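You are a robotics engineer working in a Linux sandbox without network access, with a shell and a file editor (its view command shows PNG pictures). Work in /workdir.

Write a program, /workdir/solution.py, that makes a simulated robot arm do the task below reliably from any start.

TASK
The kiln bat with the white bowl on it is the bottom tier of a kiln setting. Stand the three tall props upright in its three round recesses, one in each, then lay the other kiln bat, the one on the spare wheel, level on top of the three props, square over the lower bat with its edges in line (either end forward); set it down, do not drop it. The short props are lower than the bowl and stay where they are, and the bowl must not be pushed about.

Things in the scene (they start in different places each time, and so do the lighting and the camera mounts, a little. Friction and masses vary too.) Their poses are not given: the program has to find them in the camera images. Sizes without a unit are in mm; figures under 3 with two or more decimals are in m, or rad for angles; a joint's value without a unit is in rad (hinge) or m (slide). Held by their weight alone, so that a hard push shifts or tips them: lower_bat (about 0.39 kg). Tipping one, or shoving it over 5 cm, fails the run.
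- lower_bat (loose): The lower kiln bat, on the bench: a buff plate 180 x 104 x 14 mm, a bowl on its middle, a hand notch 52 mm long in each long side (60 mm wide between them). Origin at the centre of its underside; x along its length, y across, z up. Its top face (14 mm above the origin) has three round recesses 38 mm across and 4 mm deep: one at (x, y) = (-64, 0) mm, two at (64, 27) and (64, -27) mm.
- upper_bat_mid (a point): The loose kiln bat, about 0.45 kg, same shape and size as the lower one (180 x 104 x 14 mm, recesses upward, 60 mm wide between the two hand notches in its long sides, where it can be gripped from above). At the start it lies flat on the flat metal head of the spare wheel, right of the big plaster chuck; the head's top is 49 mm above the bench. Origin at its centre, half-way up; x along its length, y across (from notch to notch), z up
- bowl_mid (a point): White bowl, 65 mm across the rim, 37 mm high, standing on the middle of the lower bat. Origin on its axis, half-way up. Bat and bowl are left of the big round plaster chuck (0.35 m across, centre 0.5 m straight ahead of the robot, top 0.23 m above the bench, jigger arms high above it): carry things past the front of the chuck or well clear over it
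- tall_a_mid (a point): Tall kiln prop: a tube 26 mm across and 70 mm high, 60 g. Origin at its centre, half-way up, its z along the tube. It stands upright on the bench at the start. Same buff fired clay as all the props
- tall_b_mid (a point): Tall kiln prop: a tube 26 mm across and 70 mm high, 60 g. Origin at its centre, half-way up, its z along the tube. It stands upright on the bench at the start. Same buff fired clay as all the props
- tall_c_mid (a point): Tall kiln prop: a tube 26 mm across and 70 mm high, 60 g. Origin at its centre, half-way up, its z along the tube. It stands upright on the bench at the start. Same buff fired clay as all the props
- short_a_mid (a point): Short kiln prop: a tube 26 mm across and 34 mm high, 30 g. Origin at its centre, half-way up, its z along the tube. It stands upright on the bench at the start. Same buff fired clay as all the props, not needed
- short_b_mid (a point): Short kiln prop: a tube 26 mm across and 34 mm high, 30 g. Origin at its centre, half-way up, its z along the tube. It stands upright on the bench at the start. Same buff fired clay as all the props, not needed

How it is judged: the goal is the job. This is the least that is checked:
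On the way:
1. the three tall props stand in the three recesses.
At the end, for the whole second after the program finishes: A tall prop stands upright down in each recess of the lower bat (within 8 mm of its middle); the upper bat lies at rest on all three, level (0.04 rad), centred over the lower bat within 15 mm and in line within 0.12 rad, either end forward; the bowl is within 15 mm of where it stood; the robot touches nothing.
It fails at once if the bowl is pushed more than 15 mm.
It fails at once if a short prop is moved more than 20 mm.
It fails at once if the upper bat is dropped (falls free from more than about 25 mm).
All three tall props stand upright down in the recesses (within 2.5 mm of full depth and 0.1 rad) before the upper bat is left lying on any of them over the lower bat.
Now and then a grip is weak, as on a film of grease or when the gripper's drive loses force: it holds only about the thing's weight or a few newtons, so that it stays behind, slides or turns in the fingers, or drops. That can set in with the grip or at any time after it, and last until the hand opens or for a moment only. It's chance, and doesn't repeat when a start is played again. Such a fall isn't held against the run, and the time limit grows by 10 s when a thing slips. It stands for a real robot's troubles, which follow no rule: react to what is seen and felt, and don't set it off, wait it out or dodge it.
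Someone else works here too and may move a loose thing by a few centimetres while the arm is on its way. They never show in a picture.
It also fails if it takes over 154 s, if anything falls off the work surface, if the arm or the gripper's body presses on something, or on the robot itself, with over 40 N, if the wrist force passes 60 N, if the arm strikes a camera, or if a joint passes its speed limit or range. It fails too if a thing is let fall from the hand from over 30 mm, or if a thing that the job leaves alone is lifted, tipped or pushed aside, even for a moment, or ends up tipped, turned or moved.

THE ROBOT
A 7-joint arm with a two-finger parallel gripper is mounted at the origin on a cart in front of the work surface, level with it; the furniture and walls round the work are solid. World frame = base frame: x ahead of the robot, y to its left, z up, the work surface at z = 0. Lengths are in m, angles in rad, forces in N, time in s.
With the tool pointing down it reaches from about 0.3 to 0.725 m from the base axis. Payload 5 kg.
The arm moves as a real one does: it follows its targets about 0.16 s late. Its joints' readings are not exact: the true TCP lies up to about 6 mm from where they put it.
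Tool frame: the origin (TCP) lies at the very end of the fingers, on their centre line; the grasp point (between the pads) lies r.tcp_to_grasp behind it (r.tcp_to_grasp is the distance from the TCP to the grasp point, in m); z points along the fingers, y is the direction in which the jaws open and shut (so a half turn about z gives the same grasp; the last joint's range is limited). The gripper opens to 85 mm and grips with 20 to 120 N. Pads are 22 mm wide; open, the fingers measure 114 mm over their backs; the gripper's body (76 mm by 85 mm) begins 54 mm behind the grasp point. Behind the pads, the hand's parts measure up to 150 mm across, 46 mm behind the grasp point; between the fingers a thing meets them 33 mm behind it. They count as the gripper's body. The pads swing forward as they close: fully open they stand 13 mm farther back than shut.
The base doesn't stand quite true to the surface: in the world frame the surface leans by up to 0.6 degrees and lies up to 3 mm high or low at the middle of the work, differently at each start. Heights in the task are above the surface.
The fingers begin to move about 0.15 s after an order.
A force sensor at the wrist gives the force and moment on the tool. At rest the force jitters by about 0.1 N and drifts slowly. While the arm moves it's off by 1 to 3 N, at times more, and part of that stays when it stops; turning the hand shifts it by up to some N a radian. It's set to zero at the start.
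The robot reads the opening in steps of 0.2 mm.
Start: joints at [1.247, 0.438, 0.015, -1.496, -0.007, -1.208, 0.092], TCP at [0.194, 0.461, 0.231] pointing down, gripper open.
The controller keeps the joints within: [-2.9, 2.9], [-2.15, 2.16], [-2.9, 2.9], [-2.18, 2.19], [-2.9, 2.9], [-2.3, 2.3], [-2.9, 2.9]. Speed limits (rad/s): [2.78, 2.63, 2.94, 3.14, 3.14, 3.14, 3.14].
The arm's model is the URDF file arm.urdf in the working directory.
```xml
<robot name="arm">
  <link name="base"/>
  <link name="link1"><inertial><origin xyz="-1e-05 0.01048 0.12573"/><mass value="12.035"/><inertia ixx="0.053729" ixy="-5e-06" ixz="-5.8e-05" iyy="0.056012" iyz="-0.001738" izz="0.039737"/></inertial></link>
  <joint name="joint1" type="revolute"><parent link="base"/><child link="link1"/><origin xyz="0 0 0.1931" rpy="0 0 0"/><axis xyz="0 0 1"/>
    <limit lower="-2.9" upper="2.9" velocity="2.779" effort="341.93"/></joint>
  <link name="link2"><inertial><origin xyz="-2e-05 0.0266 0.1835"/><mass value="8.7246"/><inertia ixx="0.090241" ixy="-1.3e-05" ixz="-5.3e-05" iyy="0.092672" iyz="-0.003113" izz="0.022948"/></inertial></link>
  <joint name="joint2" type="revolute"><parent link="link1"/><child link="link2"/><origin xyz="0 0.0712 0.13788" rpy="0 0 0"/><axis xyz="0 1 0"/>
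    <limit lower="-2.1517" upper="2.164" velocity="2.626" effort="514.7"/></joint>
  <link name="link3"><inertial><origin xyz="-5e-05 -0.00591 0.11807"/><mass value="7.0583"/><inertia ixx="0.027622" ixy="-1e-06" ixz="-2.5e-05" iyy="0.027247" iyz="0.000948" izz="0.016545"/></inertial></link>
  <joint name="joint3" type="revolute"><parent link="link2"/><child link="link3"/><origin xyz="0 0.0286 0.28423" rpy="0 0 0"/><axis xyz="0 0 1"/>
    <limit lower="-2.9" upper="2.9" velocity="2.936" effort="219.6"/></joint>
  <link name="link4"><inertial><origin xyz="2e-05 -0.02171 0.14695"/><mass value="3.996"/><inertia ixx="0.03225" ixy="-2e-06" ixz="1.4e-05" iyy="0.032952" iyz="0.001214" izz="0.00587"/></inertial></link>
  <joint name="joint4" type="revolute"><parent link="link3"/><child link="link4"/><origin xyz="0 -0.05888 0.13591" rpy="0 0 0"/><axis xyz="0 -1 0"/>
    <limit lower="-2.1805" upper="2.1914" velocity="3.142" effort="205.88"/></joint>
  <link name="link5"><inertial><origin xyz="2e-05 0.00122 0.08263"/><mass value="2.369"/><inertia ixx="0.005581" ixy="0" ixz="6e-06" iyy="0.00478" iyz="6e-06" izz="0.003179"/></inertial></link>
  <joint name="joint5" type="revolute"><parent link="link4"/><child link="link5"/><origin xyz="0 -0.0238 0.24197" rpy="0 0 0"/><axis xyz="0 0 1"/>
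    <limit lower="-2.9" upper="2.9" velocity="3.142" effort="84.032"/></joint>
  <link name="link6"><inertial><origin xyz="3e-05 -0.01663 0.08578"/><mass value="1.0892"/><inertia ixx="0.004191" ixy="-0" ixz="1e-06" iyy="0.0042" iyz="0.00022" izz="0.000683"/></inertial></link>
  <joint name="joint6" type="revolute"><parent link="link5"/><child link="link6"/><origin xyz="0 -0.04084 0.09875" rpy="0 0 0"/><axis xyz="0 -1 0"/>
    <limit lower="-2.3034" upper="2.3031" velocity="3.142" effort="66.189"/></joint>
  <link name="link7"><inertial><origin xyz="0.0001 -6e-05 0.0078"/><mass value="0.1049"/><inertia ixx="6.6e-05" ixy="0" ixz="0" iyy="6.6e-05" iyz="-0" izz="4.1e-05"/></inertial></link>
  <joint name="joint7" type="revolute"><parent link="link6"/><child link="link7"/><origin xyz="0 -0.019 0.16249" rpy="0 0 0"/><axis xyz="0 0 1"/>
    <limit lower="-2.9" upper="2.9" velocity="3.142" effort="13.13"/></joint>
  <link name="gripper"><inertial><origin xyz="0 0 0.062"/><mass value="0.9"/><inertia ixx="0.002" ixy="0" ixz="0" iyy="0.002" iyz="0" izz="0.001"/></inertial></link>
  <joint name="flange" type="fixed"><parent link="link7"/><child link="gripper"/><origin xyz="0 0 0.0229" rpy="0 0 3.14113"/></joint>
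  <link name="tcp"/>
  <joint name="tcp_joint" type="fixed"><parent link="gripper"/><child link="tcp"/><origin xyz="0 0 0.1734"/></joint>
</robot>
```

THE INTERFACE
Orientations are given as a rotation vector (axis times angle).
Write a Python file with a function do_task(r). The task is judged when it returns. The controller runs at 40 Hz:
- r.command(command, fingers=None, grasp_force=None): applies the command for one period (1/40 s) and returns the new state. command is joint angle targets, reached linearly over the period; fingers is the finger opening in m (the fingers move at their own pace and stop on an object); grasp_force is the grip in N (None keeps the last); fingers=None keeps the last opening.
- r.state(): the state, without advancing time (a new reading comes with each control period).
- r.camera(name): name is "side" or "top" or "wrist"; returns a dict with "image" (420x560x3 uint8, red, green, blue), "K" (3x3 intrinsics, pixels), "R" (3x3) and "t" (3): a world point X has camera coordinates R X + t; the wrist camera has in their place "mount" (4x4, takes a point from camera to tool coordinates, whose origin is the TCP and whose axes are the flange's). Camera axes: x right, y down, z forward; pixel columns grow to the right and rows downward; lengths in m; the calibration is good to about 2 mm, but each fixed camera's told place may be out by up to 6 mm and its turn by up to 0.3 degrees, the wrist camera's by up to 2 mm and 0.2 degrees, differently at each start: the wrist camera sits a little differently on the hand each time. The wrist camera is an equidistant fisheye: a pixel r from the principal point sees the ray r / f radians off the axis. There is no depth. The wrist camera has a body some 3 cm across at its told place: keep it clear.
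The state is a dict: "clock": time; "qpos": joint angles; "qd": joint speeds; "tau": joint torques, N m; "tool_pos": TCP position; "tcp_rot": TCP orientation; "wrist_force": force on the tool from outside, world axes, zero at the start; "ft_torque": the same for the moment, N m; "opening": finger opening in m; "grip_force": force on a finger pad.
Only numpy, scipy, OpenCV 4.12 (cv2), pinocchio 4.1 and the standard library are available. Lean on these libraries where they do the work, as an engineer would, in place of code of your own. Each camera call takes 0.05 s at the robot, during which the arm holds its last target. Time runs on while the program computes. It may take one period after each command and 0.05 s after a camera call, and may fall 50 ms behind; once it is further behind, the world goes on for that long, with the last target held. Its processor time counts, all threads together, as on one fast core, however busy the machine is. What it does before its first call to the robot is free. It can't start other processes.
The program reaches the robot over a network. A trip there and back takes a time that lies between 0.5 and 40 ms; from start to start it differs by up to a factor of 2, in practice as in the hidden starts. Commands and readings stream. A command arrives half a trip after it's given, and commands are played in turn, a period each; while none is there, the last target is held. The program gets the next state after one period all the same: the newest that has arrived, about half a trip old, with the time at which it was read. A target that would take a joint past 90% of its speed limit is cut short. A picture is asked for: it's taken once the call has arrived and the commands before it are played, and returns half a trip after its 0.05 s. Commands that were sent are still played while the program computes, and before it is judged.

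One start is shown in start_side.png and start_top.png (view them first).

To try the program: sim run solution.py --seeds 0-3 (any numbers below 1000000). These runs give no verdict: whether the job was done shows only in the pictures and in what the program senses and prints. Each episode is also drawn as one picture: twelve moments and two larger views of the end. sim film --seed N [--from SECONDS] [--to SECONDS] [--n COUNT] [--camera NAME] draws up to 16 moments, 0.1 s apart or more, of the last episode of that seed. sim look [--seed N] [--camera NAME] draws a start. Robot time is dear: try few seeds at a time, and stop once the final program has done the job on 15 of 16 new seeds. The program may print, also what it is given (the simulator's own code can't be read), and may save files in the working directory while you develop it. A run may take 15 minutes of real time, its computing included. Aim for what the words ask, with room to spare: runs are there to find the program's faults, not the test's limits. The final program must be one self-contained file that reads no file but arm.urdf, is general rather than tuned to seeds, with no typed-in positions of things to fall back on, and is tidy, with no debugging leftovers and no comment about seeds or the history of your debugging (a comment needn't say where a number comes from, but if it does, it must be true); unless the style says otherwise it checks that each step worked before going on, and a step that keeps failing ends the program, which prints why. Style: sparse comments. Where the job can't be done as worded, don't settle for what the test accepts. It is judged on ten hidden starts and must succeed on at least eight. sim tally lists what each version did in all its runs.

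```bash
cd /workdir; ls -la; sim --help; nproc; python3 -V
```

View /workdir/start_side.png

View /workdir/start_top.png

```text
total 696
drwxr-xr-x  3 agent agent   4096 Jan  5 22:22 .
drwxr-xr-x 23 root  root    4096 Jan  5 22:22 ..
-rw-r--r--  1 agent agent   3484 Jan  1  1970 arm.urdf
drwxr-xr-x  2 agent agent   4096 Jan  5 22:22 pics
-rw-r--r--  1 agent agent 406569 Jan  1  1970 start_side.png
-rw-r--r--  1 agent agent 286656 Jan  1  1970 start_top.png
usage: sim [-h] {run,look,film,tally} ...

positional arguments:
  {run,look,film,tally}

options:
  -h, --help            show this help message and exit
4
Python 3.13.15
```

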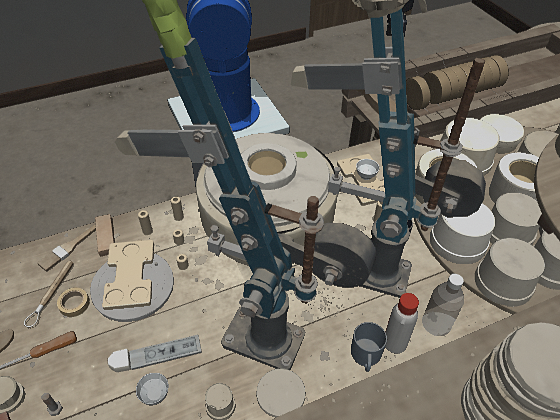

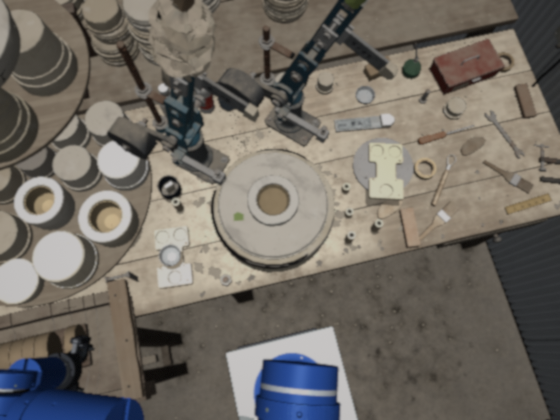

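```bash
cd /workdir; for c in run look film tally; do sim $c --help; done; ls pics; for s in 1 2 3; do sim look --seed $s; done; ls pics; pip list 2>/dev/null
```

```text
usage: sim run [-h] [--seeds SEEDS] [--film] program

positional arguments:
  program

options:
  -h, --help     show this help message and exit
  --seeds SEEDS
  --film
usage: sim look [-h] [--seed SEED] [--camera CAMERA]

options:
  -h, --help       show this help message and exit
  --seed SEED
  --camera CAMERA
usage: sim film [-h] [--seed SEED] [--from START] [--to STOP] [--n N]
                [--camera CAMERA]

options:
  -h, --help       show this help message and exit
  --seed SEED
  --from START
  --to STOP
  --n N
  --camera CAMERA
usage: sim tally [-h] [program]

positional arguments:
  program

options:
  -h, --help  show this help message and exit
picture: /workdir/pics/look_1.png
picture: /workdir/pics/look_2.png
picture: /workdir/pics/look_3.png
look_1.png
look_2.png
look_3.png
```

View /workdir/pics/look_1.png

View /workdir/pics/look_2.png

View /workdir/pics/look_3.png

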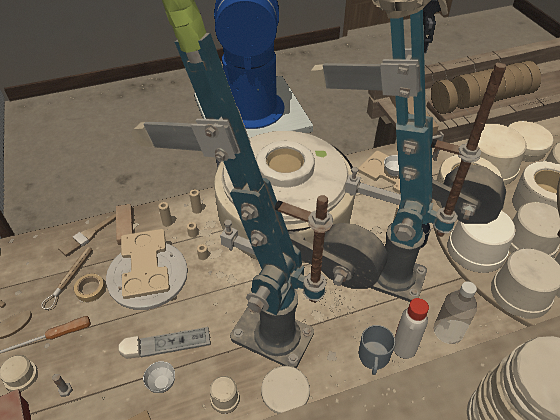

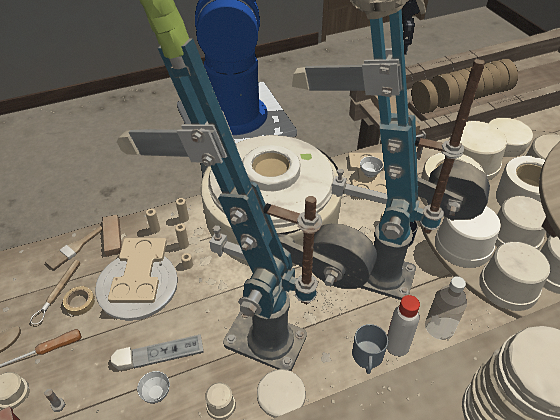

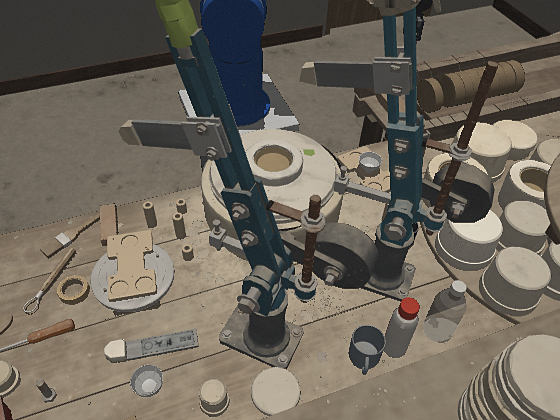

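```bash
cd /workdir; mkdir -p d; cat > p0.py <<'E'
import pickle, numpy as np, time
def do_task(r):
    s=r.state(); print(s, r.tcp_to_grasp, [a for a in dir(r) if a[0]!='_'])
    c={n:r.camera(n) for n in('side','top','wrist')}
    for n in c: print(n,{k:np.round(v,4).tolist() for k,v in c[n].items() if k!='image'})
    pickle.dump((s,c),open('d/p0_%d.pkl'%(c['top']['image'].sum()%100000),'wb'))
E
sim run p0.py --seeds 0-3; ls -la d; sim look --seed 1 --camera wrist
```

```text
seed 0: ran (1.52 s)
  peaks (forces smoothed over 0.04 s; joint_speed as a share of its limit): {'wrist_N': 0.04, 'joint_speed': 0.0}
  printed:
    {'clock': 0.0, 'qpos': array([ 1.24729759,  0.43814086,  0.01508829, -1.49681092, -0.00671617,
           -1.2080061 ,  0.09170486]), 'qd': array([-0.00177861, -0.00063372, -0.00136316, -0.00022315,  0.00091914,
            0.00291943,  0.00019869]), 'tau': array([-3.01998397e-02, -7.15504175e+01, -3.44651732e+00,  1.89223369e+01,
           -1.10036787e+00, -7.97381395e-03,  6.62373519e-03]), 'tool_pos': array([0.19396485, 0.46043214, 0.23077347]), 'tcp_rot': array([ 2.61674632e+00,  1.73714739e+00, -1.73092673e-03]), 'wrist_force': array([0., 0., 0.]), 'ft_torque': array([-0.00211651, -0.00136904, -0.00318357]), 'grip_force': 0.0, 'opening': 0.08536200000000001} 0.0187 ['PlanningError', 'camera', 'command', 'state', 'tcp_to_grasp']
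    side {'K': [[520.6638, 0.0, 273.4892], [0.0, 520.6638, 206.429], [0.0, 0.0, 1.0]], 'R': [[0.3472, 0.9378, -0.0064], [0.6779, -0.2557, -0.6892], [-0.648, 0.235, -0.7245]], 't': [-0.09, -0.3017, 1.6927]}
    top {'K': [[478.86, 0.0, 273.8901], [0.0, 478.86, 207.3443], [0.0, 0.0, 1.0]], 'R': [[-0.2212, -0.9752, -0.0037], [-0.9406, 0.2143, -0.2633], [0.2575, -0.0548, -0.9647]], 't': [0.0585, 0.508, 1.3473]}
    wrist {'K': [[325.1923, 0.0, 277.2296], [0.0, 325.1923, 213.6627], [0.0, 0.0, 1.0]], 'mount': [[-0.0003, -0.9623, -0.2721, 0.0687], [1.0, -0.0003, -0.0001, 0.0094], [0.0, -0.2721, 0.9623, -0.1425], [0.0, 0.0, 0.0, 1.0]]}
seed 1: ran (1.52 s)
  peaks (forces smoothed over 0.04 s; joint_speed as a share of its limit): {'wrist_N': 0.02, 'joint_speed': 0.0}
  printed:
    {'clock': 0.0, 'qpos': array([ 1.247308  ,  0.43813793,  0.01508553, -1.49681657, -0.00671361,
           -1.20800007,  0.0916985 ]), 'qd': array([-1.48774334e-03, -4.08557227e-05,  1.82919810e-03,  1.44943886e-03,
            7.94511438e-04,  1.38894079e-03,  7.62317495e-04]), 'tau': array([-4.71856239e-01, -5.22251422e+01, -3.50851682e+00,  1.90161262e+01,
           -1.11516803e+00,  2.10981151e-02,  6.57930848e-03]), 'tool_pos': array([0.19396032, 0.46043336, 0.23077315]), 'tcp_rot': array([ 2.61673718e+00,  1.73716656e+00, -1.72807385e-03]), 'wrist_force': array([0., 0., 0.]), 'ft_torque': array([ 0.00314157, -0.00718778,  0.00212658]), 'grip_force': 0.0, 'opening': 0.08536200000000001} 0.0187 ['PlanningError', 'camera', 'command', 'state', 'tcp_to_grasp']
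    side {'K': [[520.6638, 0.0, 273.4892], [0.0, 520.6638, 206.429], [0.0, 0.0, 1.0]], 'R': [[0.3274, 0.9448, -0.0116], [0.6879, -0.2468, -0.6826], [-0.6478, 0.2155, -0.7307]], 't': [-0.0744, -0.3229, 1.7168]}
    top {'K': [[478.86, 0.0, 273.8901], [0.0, 478.86, 207.3443], [0.0, 0.0, 1.0]], 'R': [[-0.2924, -0.9563, -0.0048], [-0.9287, 0.2852, -0.2369], [0.2279, -0.0648, -0.9715]], 't': [0.0713, 0.4768, 1.354]}
    wrist {'K': [[325.1923, 0.0, 277.2296], [0.0, 325.1923, 213.6627], [0.0, 0.0, 1.0]], 'mount': [[-0.0003, -0.9623, -0.2721, 0.0687], [1.0, -0.0003, -0.0001, 0.0094], [0.0, -0.2721, 0.9623, -0.1425], [0.0, 0.0, 0.0, 1.0]]}
seed 2: ran (1.52 s)
  peaks (forces smoothed over 0.04 s; joint_speed as a share of its limit): {'wrist_N': 0.04, 'joint_speed': 0.0}
  printed:
    {'clock': 0.0, 'qpos': array([ 1.24730297,  0.43814517,  0.0150856 , -1.49681071, -0.00671901,
           -1.20799475,  0.0917011 ]), 'qd': array([ 0.00108773,  0.00061128,  0.00101949, -0.00084922,  0.00117016,
            0.00023969,  0.00013568]), 'tau': array([ 7.63022119e-02, -7.17039704e+01, -3.43718050e+00,  2.60684856e+01,
           -1.09329683e+00, -1.35583320e-02, -1.26772845e-03]), 'tool_pos': array([0.19396558, 0.46043577, 0.2307717 ]), 'tcp_rot': array([ 2.61674099e+00,  1.73715837e+00, -1.71842519e-03]), 'wrist_force': array([0., 0., 0.]), 'ft_torque': array([ 0.00079119,  0.00412771, -0.00224811]), 'grip_force': 0.0, 'opening': 0.08536200000000001} 0.0187 ['PlanningError', 'camera', 'command', 'state', 'tcp_to_grasp']
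    side {'K': [[520.6638, 0.0, 273.4892], [0.0, 520.6638, 206.429], [0.0, 0.0, 1.0]], 'R': [[0.3695, 0.9292, -0.0017], [0.676, -0.27, -0.6856], [-0.6376, 0.2522, -0.7279]], 't': [-0.1338, -0.3117, 1.7145]}
    top {'K': [[478.86, 0.0, 273.8901], [0.0, 478.86, 207.3443], [0.0, 0.0, 1.0]], 'R': [[-0.2464, -0.969, -0.0168], [-0.9352, 0.2422, -0.2583], [0.2544, -0.0479, -0.9659]], 't': [0.0573, 0.494, 1.3724]}
    wrist {'K': [[325.1923, 0.0, 277.2296], [0.0, 325.1923, 213.6627], [0.0, 0.0, 1.0]], 'mount': [[-0.0003, -0.9623, -0.2721, 0.0687], [1.0, -0.0003, -0.0001, 0.0094], [0.0, -0.2721, 0.9623, -0.1425], [0.0, 0.0, 0.0, 1.0]]}
seed 3: ran (1.56 s)
  peaks (forces smoothed over 0.04 s; joint_speed as a share of its limit): {'wrist_N': 0.02, 'joint_speed': 0.0}
  printed:
    {'clock': 0.0, 'qpos': array([ 1.24729254,  0.4381437 ,  0.01507746, -1.49681147, -0.00671368,
           -1.20799944,  0.09170161]), 'qd': array([ 2.07065586e-04,  9.95161690e-04, -4.21682787e-04, -7.49628564e-04,
            1.16283130e-04, -1.37566841e-03,  5.10222796e-05]), 'tau': array([ 5.35965701e-01, -5.27720710e+01, -3.22744437e+00,  2.60797963e+01,
           -1.06706068e+00, -4.61170531e-03,  8.01840975e-03]), 'tool_pos': array([0.19397156, 0.46043013, 0.23077237]), 'tcp_rot': array([ 2.61675741e+00,  1.73713119e+00, -1.72485969e-03]), 'wrist_force': array([0., 0., 0.]), 'ft_torque': array([-0.00209085, -0.00290666, -0.0044448 ]), 'grip_force': 0.0, 'opening': 0.08536200000000001} 0.0187 ['PlanningError', 'camera', 'command', 'state', 'tcp_to_grasp']
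    side {'K': [[520.6638, 0.0, 273.4892], [0.0, 520.6638, 206.429], [0.0, 0.0, 1.0]], 'R': [[0.3533, 0.9353, 0.0202], [0.7025, -0.251, -0.6659], [-0.6177, 0.2495, -0.7458]], 't': [-0.1228, -0.336, 1.6873]}
    top {'K': [[478.86, 0.0, 273.8901], [0.0, 478.86, 207.3443], [0.0, 0.0, 1.0]], 'R': [[-0.2208, -0.9753, -0.0043], [-0.9423, 0.2144, -0.2572], [0.2518, -0.0527, -0.9663]], 't': [0.042, 0.4928, 1.363]}
    wrist {'K': [[325.1923, 0.0, 277.2296], [0.0, 325.1923, 213.6627], [0.0, 0.0, 1.0]], 'mount': [[-0.0003, -0.9623, -0.2721, 0.0687], [1.0, -0.0003, -0.0001, 0.0094], [0.0, -0.2721, 0.9623, -0.1425], [0.0, 0.0, 0.0, 1.0]]}
4 run
total 8296
drwxr-xr-x 2 agent agent    4096 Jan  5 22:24 .
drwxr-xr-x 4 agent agent    4096 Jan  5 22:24 ..
-rw-r--r-- 1 agent agent 2118566 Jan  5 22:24 p0_10018.pkl
-rw-r--r-- 1 agent agent 2118566 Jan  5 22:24 p0_22217.pkl
-rw-r--r-- 1 agent agent 2118566 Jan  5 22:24 p0_82549.pkl
-rw-r--r-- 1 agent agent 2118566 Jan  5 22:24 p0_8551.pkl
picture: /workdir/pics/look_4.png
```

```bash
cd /workdir; cat > v0.py <<'E'
import pickle,glob,cv2,numpy as np
def ortho(c,z,x0=.2,x1=.9,y0=-.6,y1=.6,s=.001):
    xs=np.arange(x1,x0,-s);ys=np.arange(y1,y0,-s)
    X,Y=np.meshgrid(xs,ys,indexing='ij');P=np.stack([X,Y,0*X+z],-1)@c['R'].T+c['t']
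    u=P@c['K'].T;u=(u[...,:2]/u[...,2:]).astype('f')
    im=cv2.remap(c['image'],u[...,0],u[...,1],cv2.INTER_CUBIC)[...,::-1].copy()
    for x in np.arange(.2,.91,.1):
        for y in np.arange(-.6,.61,.1):
            p=(int((y1-y)/s),int((x1-x)/s));cv2.circle(im,p,2,(0,0,255),-1);cv2.putText(im,'%.1f,%.1f'%(x,y),p,0,.3,(0,0,255))
    return im
fs=sorted(glob.glob('d/p0*'));D=[pickle.load(open(f,'rb'))[1] for f in fs]
cv2.imwrite('a.png',np.vstack([ortho(c['top'],0.0,x1=.75,x0=.25) for c in D]))
cv2.imwrite('b.png',np.vstack([np.hstack([c['wrist']['image'][...,::-1] for c in D[i:i+2]]) for i in (0,2)]))
cv2.imwrite('c.png',cv2.resize(D[0]['side']['image'][...,::-1],None,fx=3,fy=3,interpolation=cv2.INTER_CUBIC))
cv2.imwrite('e.png',cv2.resize(D[0]['top']['image'][...,::-1],None,fx=3,fy=3,interpolation=cv2.INTER_CUBIC))
for n in('top','side'):print(-D[0][n]['R'].T@D[0][n]['t'])
E
python3 v0.py
```

View /workdir/a.png

View /workdir/b.png

View /workdir/c.png

View /workdir/e.png

```text
[0.12699686 0.00163347 1.4541577 ]
[ 1.35325503 -0.3921331   1.03411376]
```

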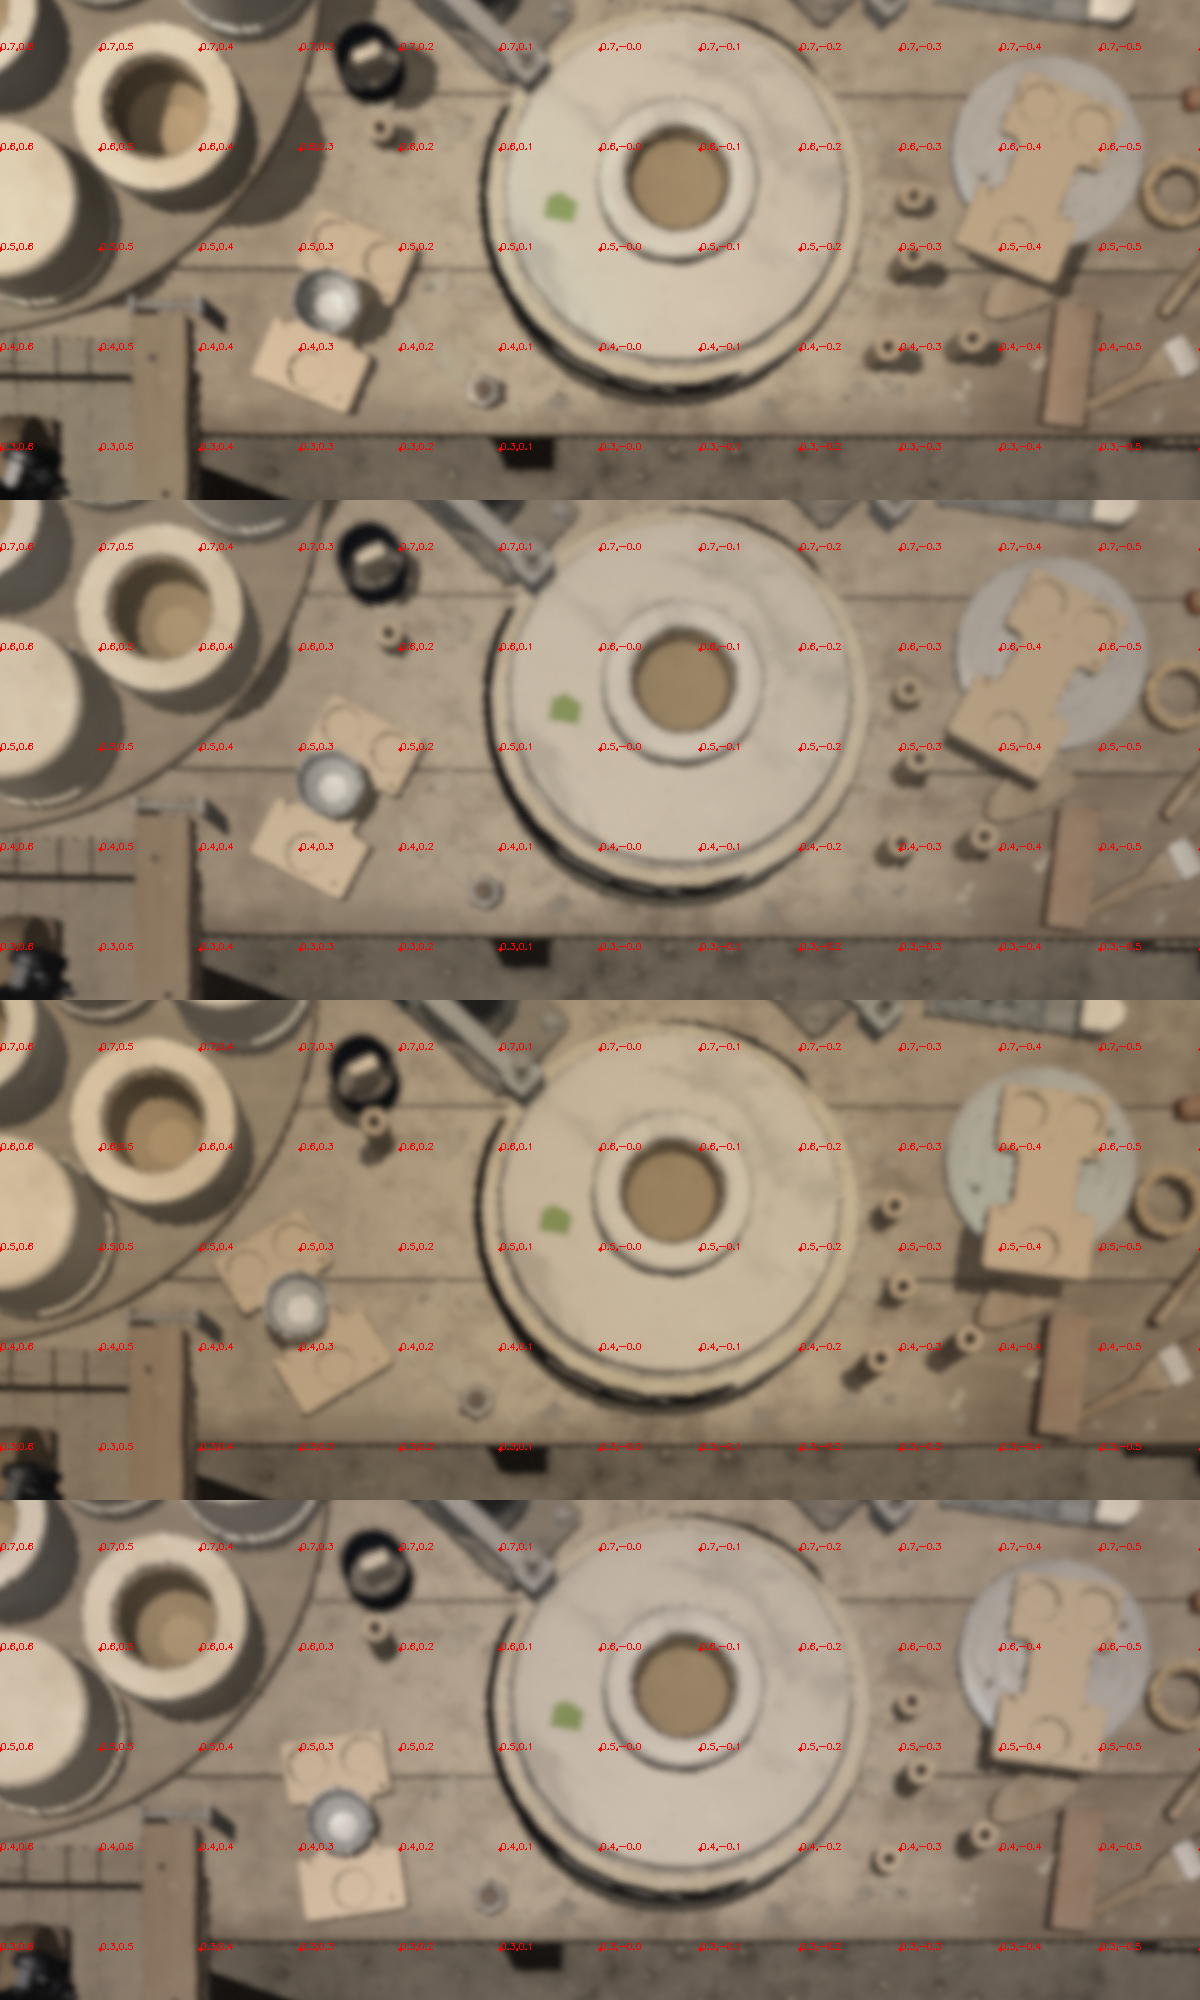

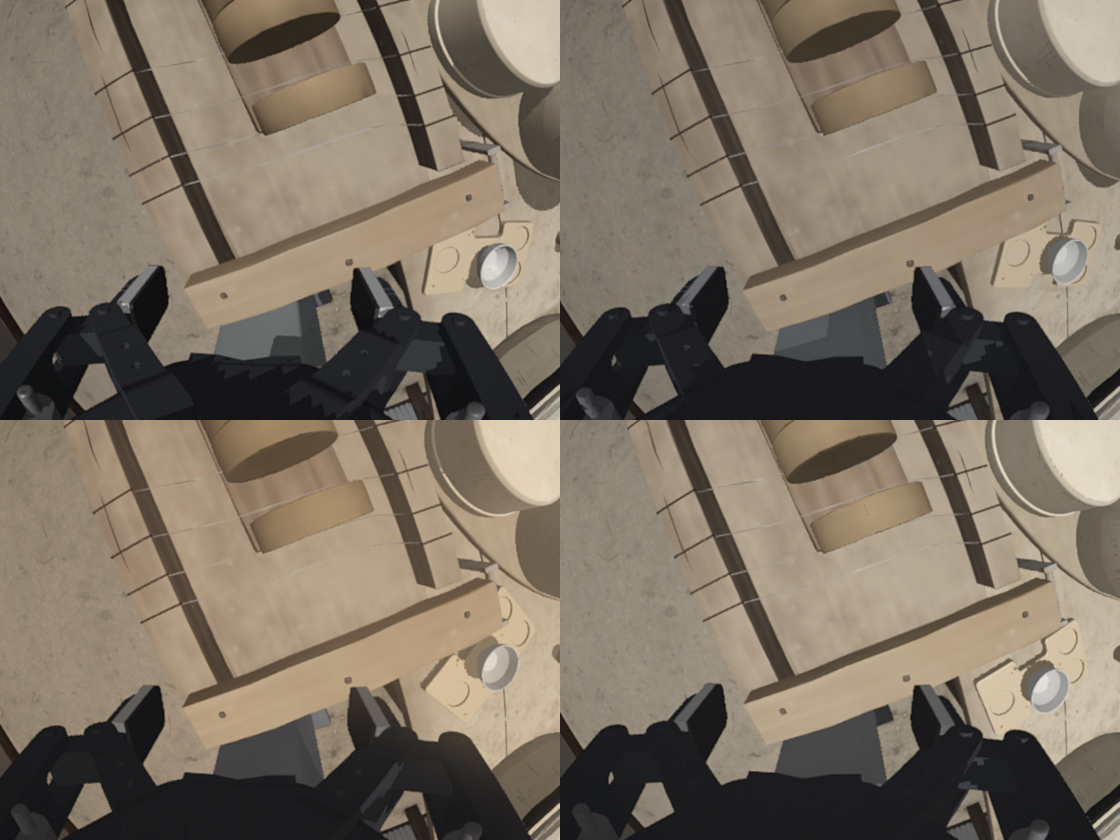

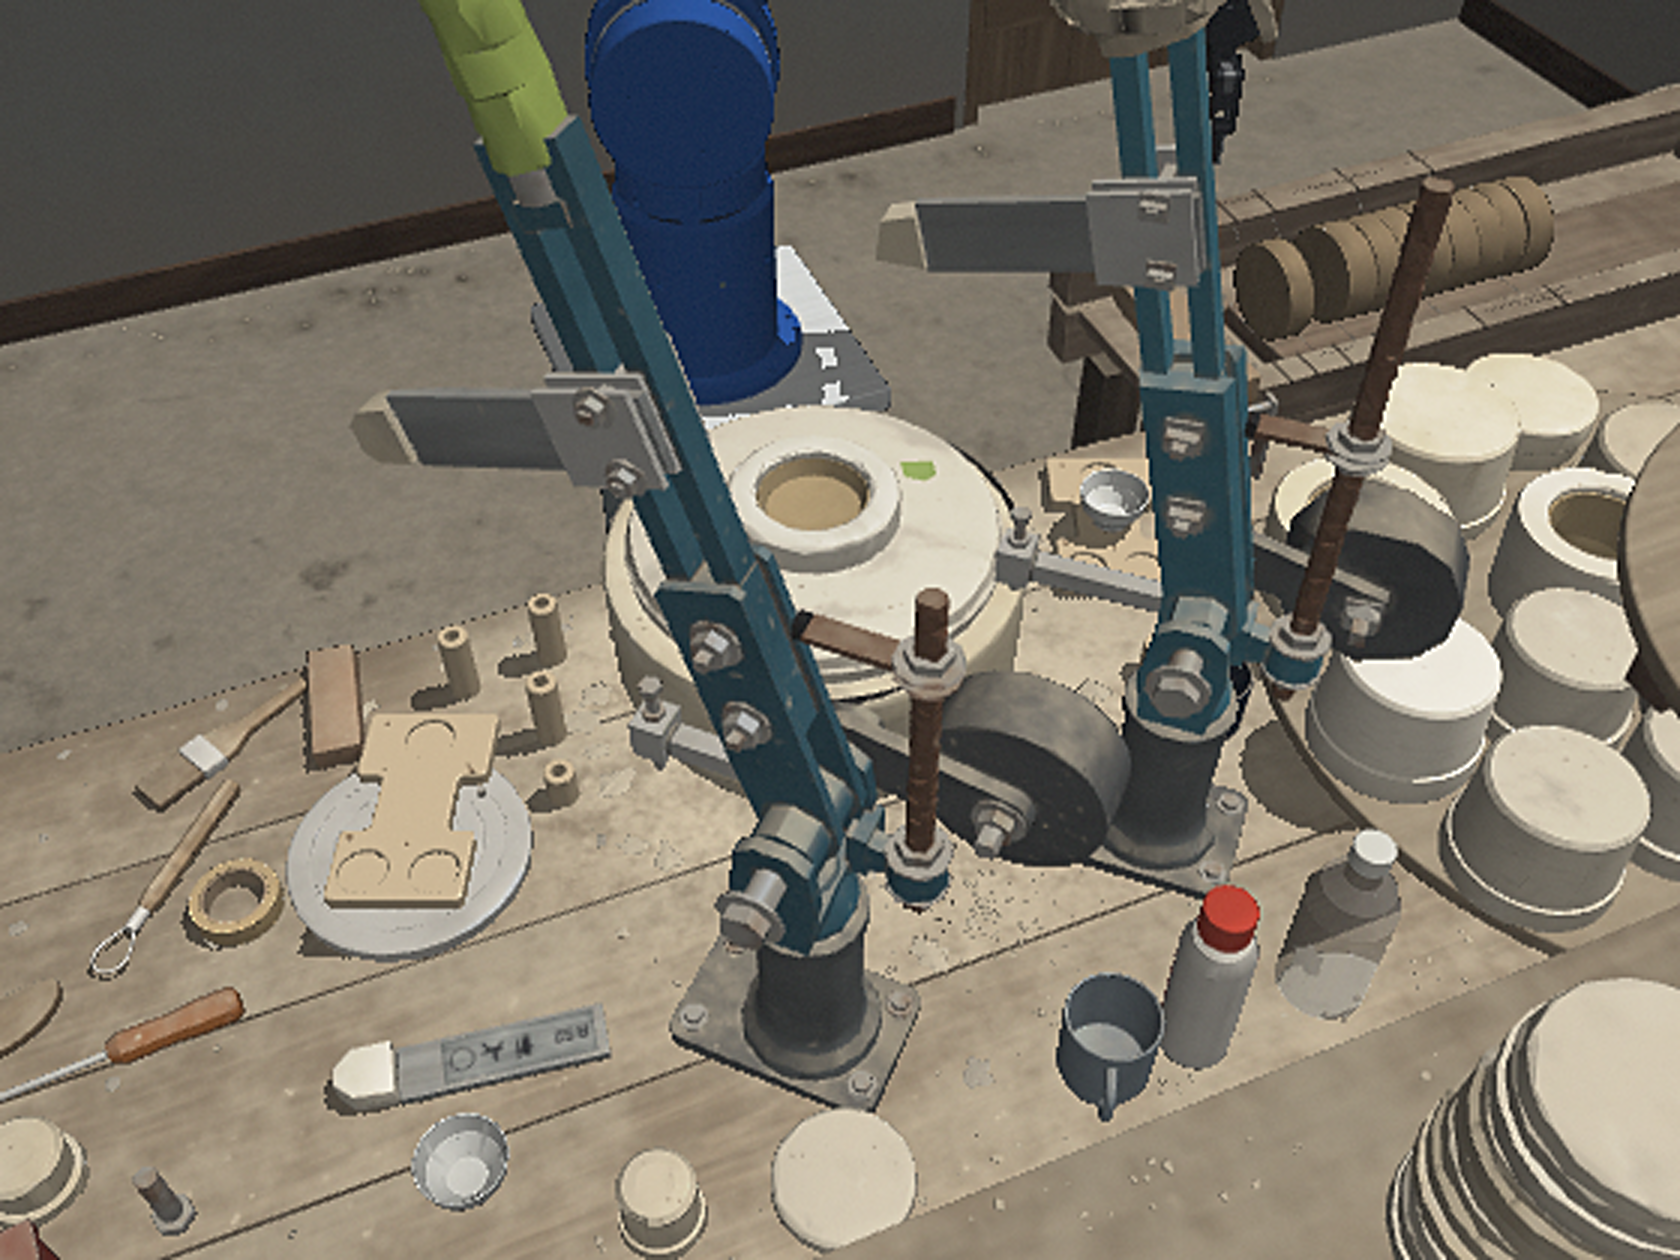

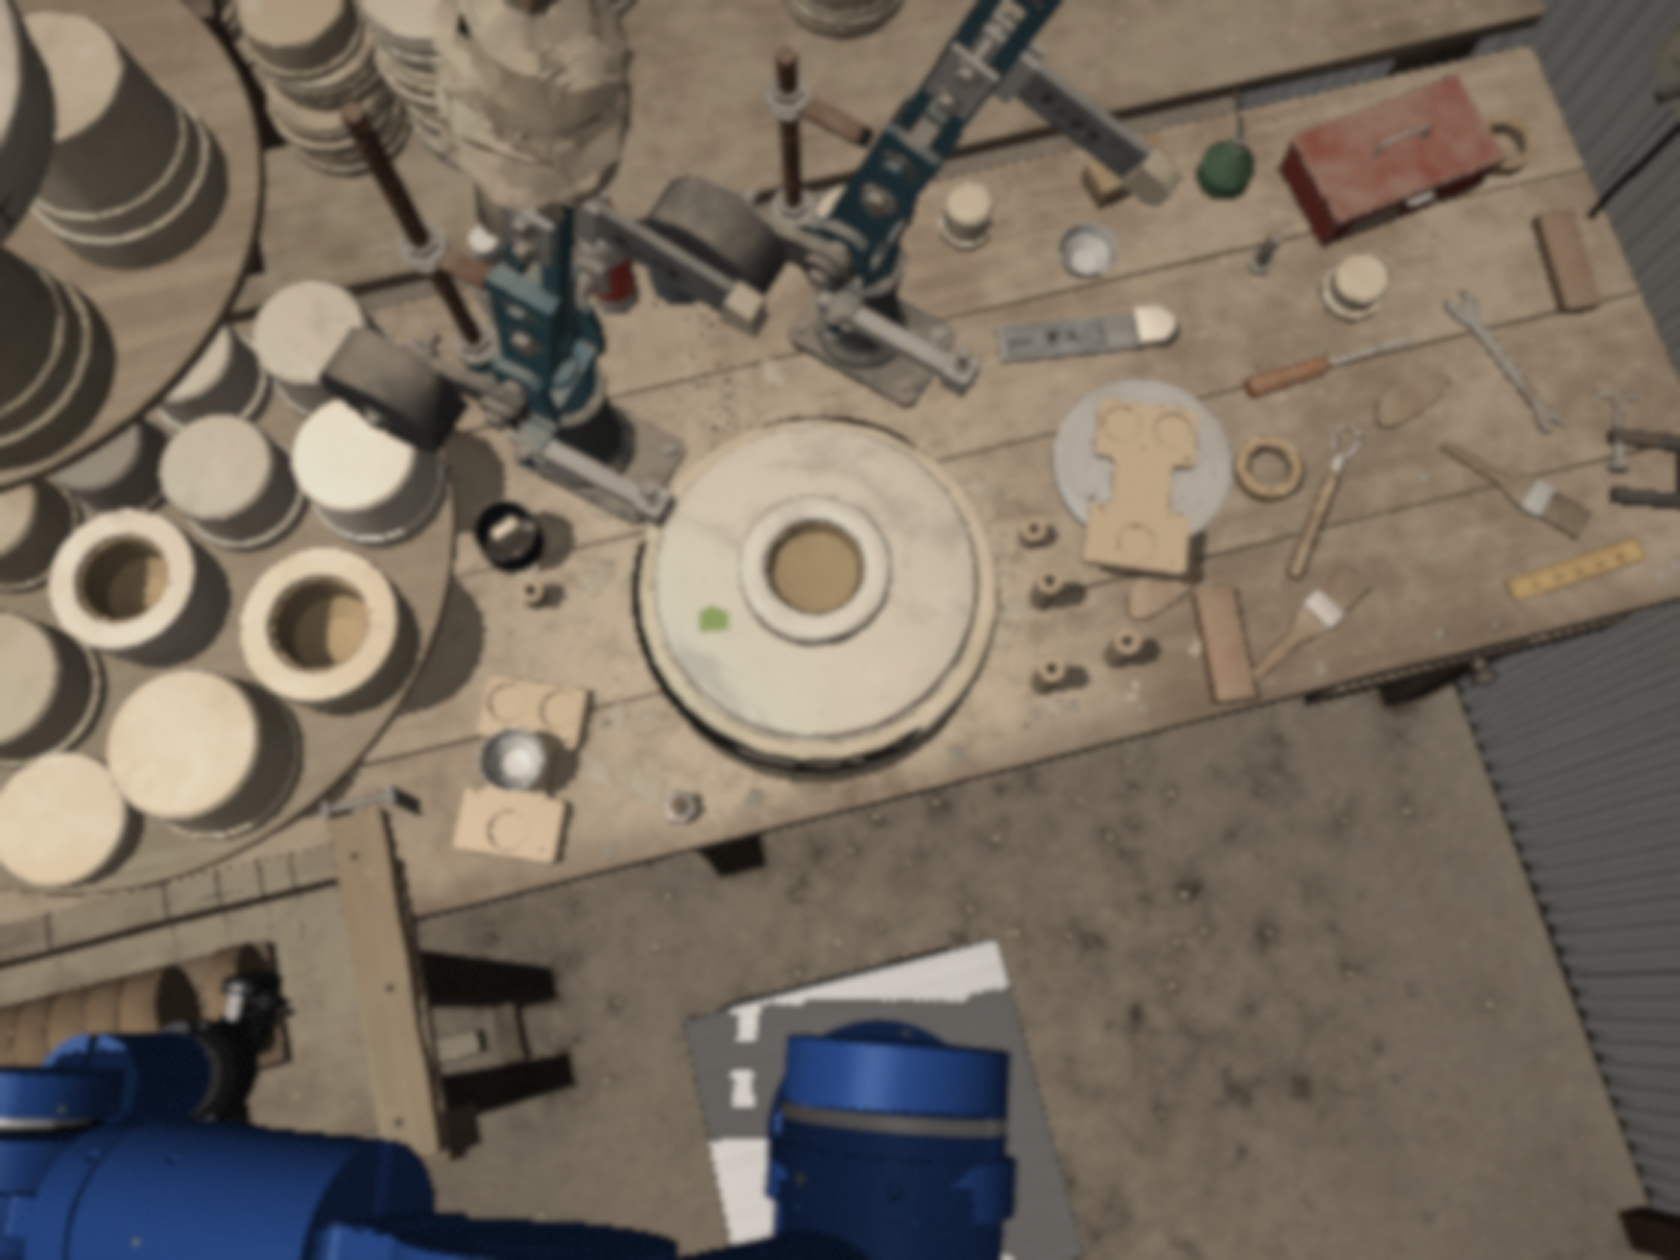

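```bash
cd /workdir; cat > v1.py <<'E'
import pickle,glob,cv2,numpy as np
c=pickle.load(open(sorted(glob.glob('d/p0*'))[0],'rb'))[1]
def ray(n,u):
    k=c[n];d=k['R'].T@np.linalg.solve(k['K'],[u[0]/3-.33,u[1]/3-.33,1]);return -k['R'].T@k['t'],d/np.linalg.norm(d)
def tri(a,b):
    (o,d),(p,e)=ray('top',a),ray('side',b);s=np.linalg.lstsq(np.c_[d,-e],p-o,rcond=None)[0];A,B=o+s[0]*d,p+s[1]*e
    return ((A+B)/2).round(3),np.linalg.norm(A-B).round(3)
for n,a,b in [('blade1',(755,318),(880,240)),('blade2',(1170,188),(355,425)),('stopL',(655,497),(1020,515)),('stopR',(962,362),(650,688)),('green',(712,619),(918,469)),('ring',(815,568),(815,490)),('rag',(545,200),(1130,30)),('clampL',(590,215),(1095,190)),('clampR',(1020,70),(540,385)),('p1',(1052,668),(542,603)),('p2',(1128,640),(452,635)),('p3',(1050,581),(541,681)),('p4',(1035,531),(559,769)),('bowl',(515,760),(1113,492)),('beam',(390,1145),(1065,270)),('mould',(320,625),(1340,510)),('mould2',(352,455),(1425,665))]:print(n,*tri(a,b))
for z in(.12,.15,.18,.2):
  for u in[(640,590),(997,570),(820,765),(660,580),(975,575)]:
    o,d=ray('top',u);print((o+d*(z-o[2])/d[2]).round(3),end='')
  print()
E
python3 v1.py
```

```text
blade1 [ 0.61  -0.057  0.505] 0.005
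blade2 [ 0.645 -0.384  0.488] 0.001
stopL [0.603 0.062 0.231] 0.007
stopR [ 0.661 -0.245  0.227] 0.002
green [0.488 0.035 0.192] 0.001
ring [ 0.505 -0.064  0.217] 0.004
rag [0.659 0.064 0.637] 0.001
clampL [0.688 0.04  0.561] 0.005
clampR [ 0.73 -0.29  0.55] 0.011
p1 [ 0.392 -0.274  0.062] 0.004
p2 [ 0.401 -0.355  0.062] 0.005
p3 [ 0.479 -0.298  0.062] 0.005
p4 [ 0.545 -0.306  0.026] 0.006
bowl [0.438 0.263 0.049] 0.003
beam [0.103 0.418 0.053] 0.051
mould [0.595 0.399 0.117] 0.017
mould2 [0.768 0.35  0.113] 0.001
[0.555 0.099 0.12 ][ 0.488 -0.241  0.12 ][ 0.346 -0.028  0.12 ][0.56  0.078 0.12 ][ 0.488 -0.219  0.12 ]
[0.545 0.097 0.15 ][ 0.479 -0.236  0.15 ][ 0.341 -0.028  0.15 ][0.55  0.076 0.15 ][ 0.48  -0.214  0.15 ]
[0.536 0.094 0.18 ][ 0.471 -0.23   0.18 ][ 0.336 -0.027  0.18 ][0.54  0.074 0.18 ][ 0.472 -0.209  0.18 ]
[0.529 0.093 0.2  ][ 0.466 -0.227  0.2  ][ 0.332 -0.026  0.2  ][0.534 0.073 0.2  ][ 0.466 -0.206  0.2  ]
```

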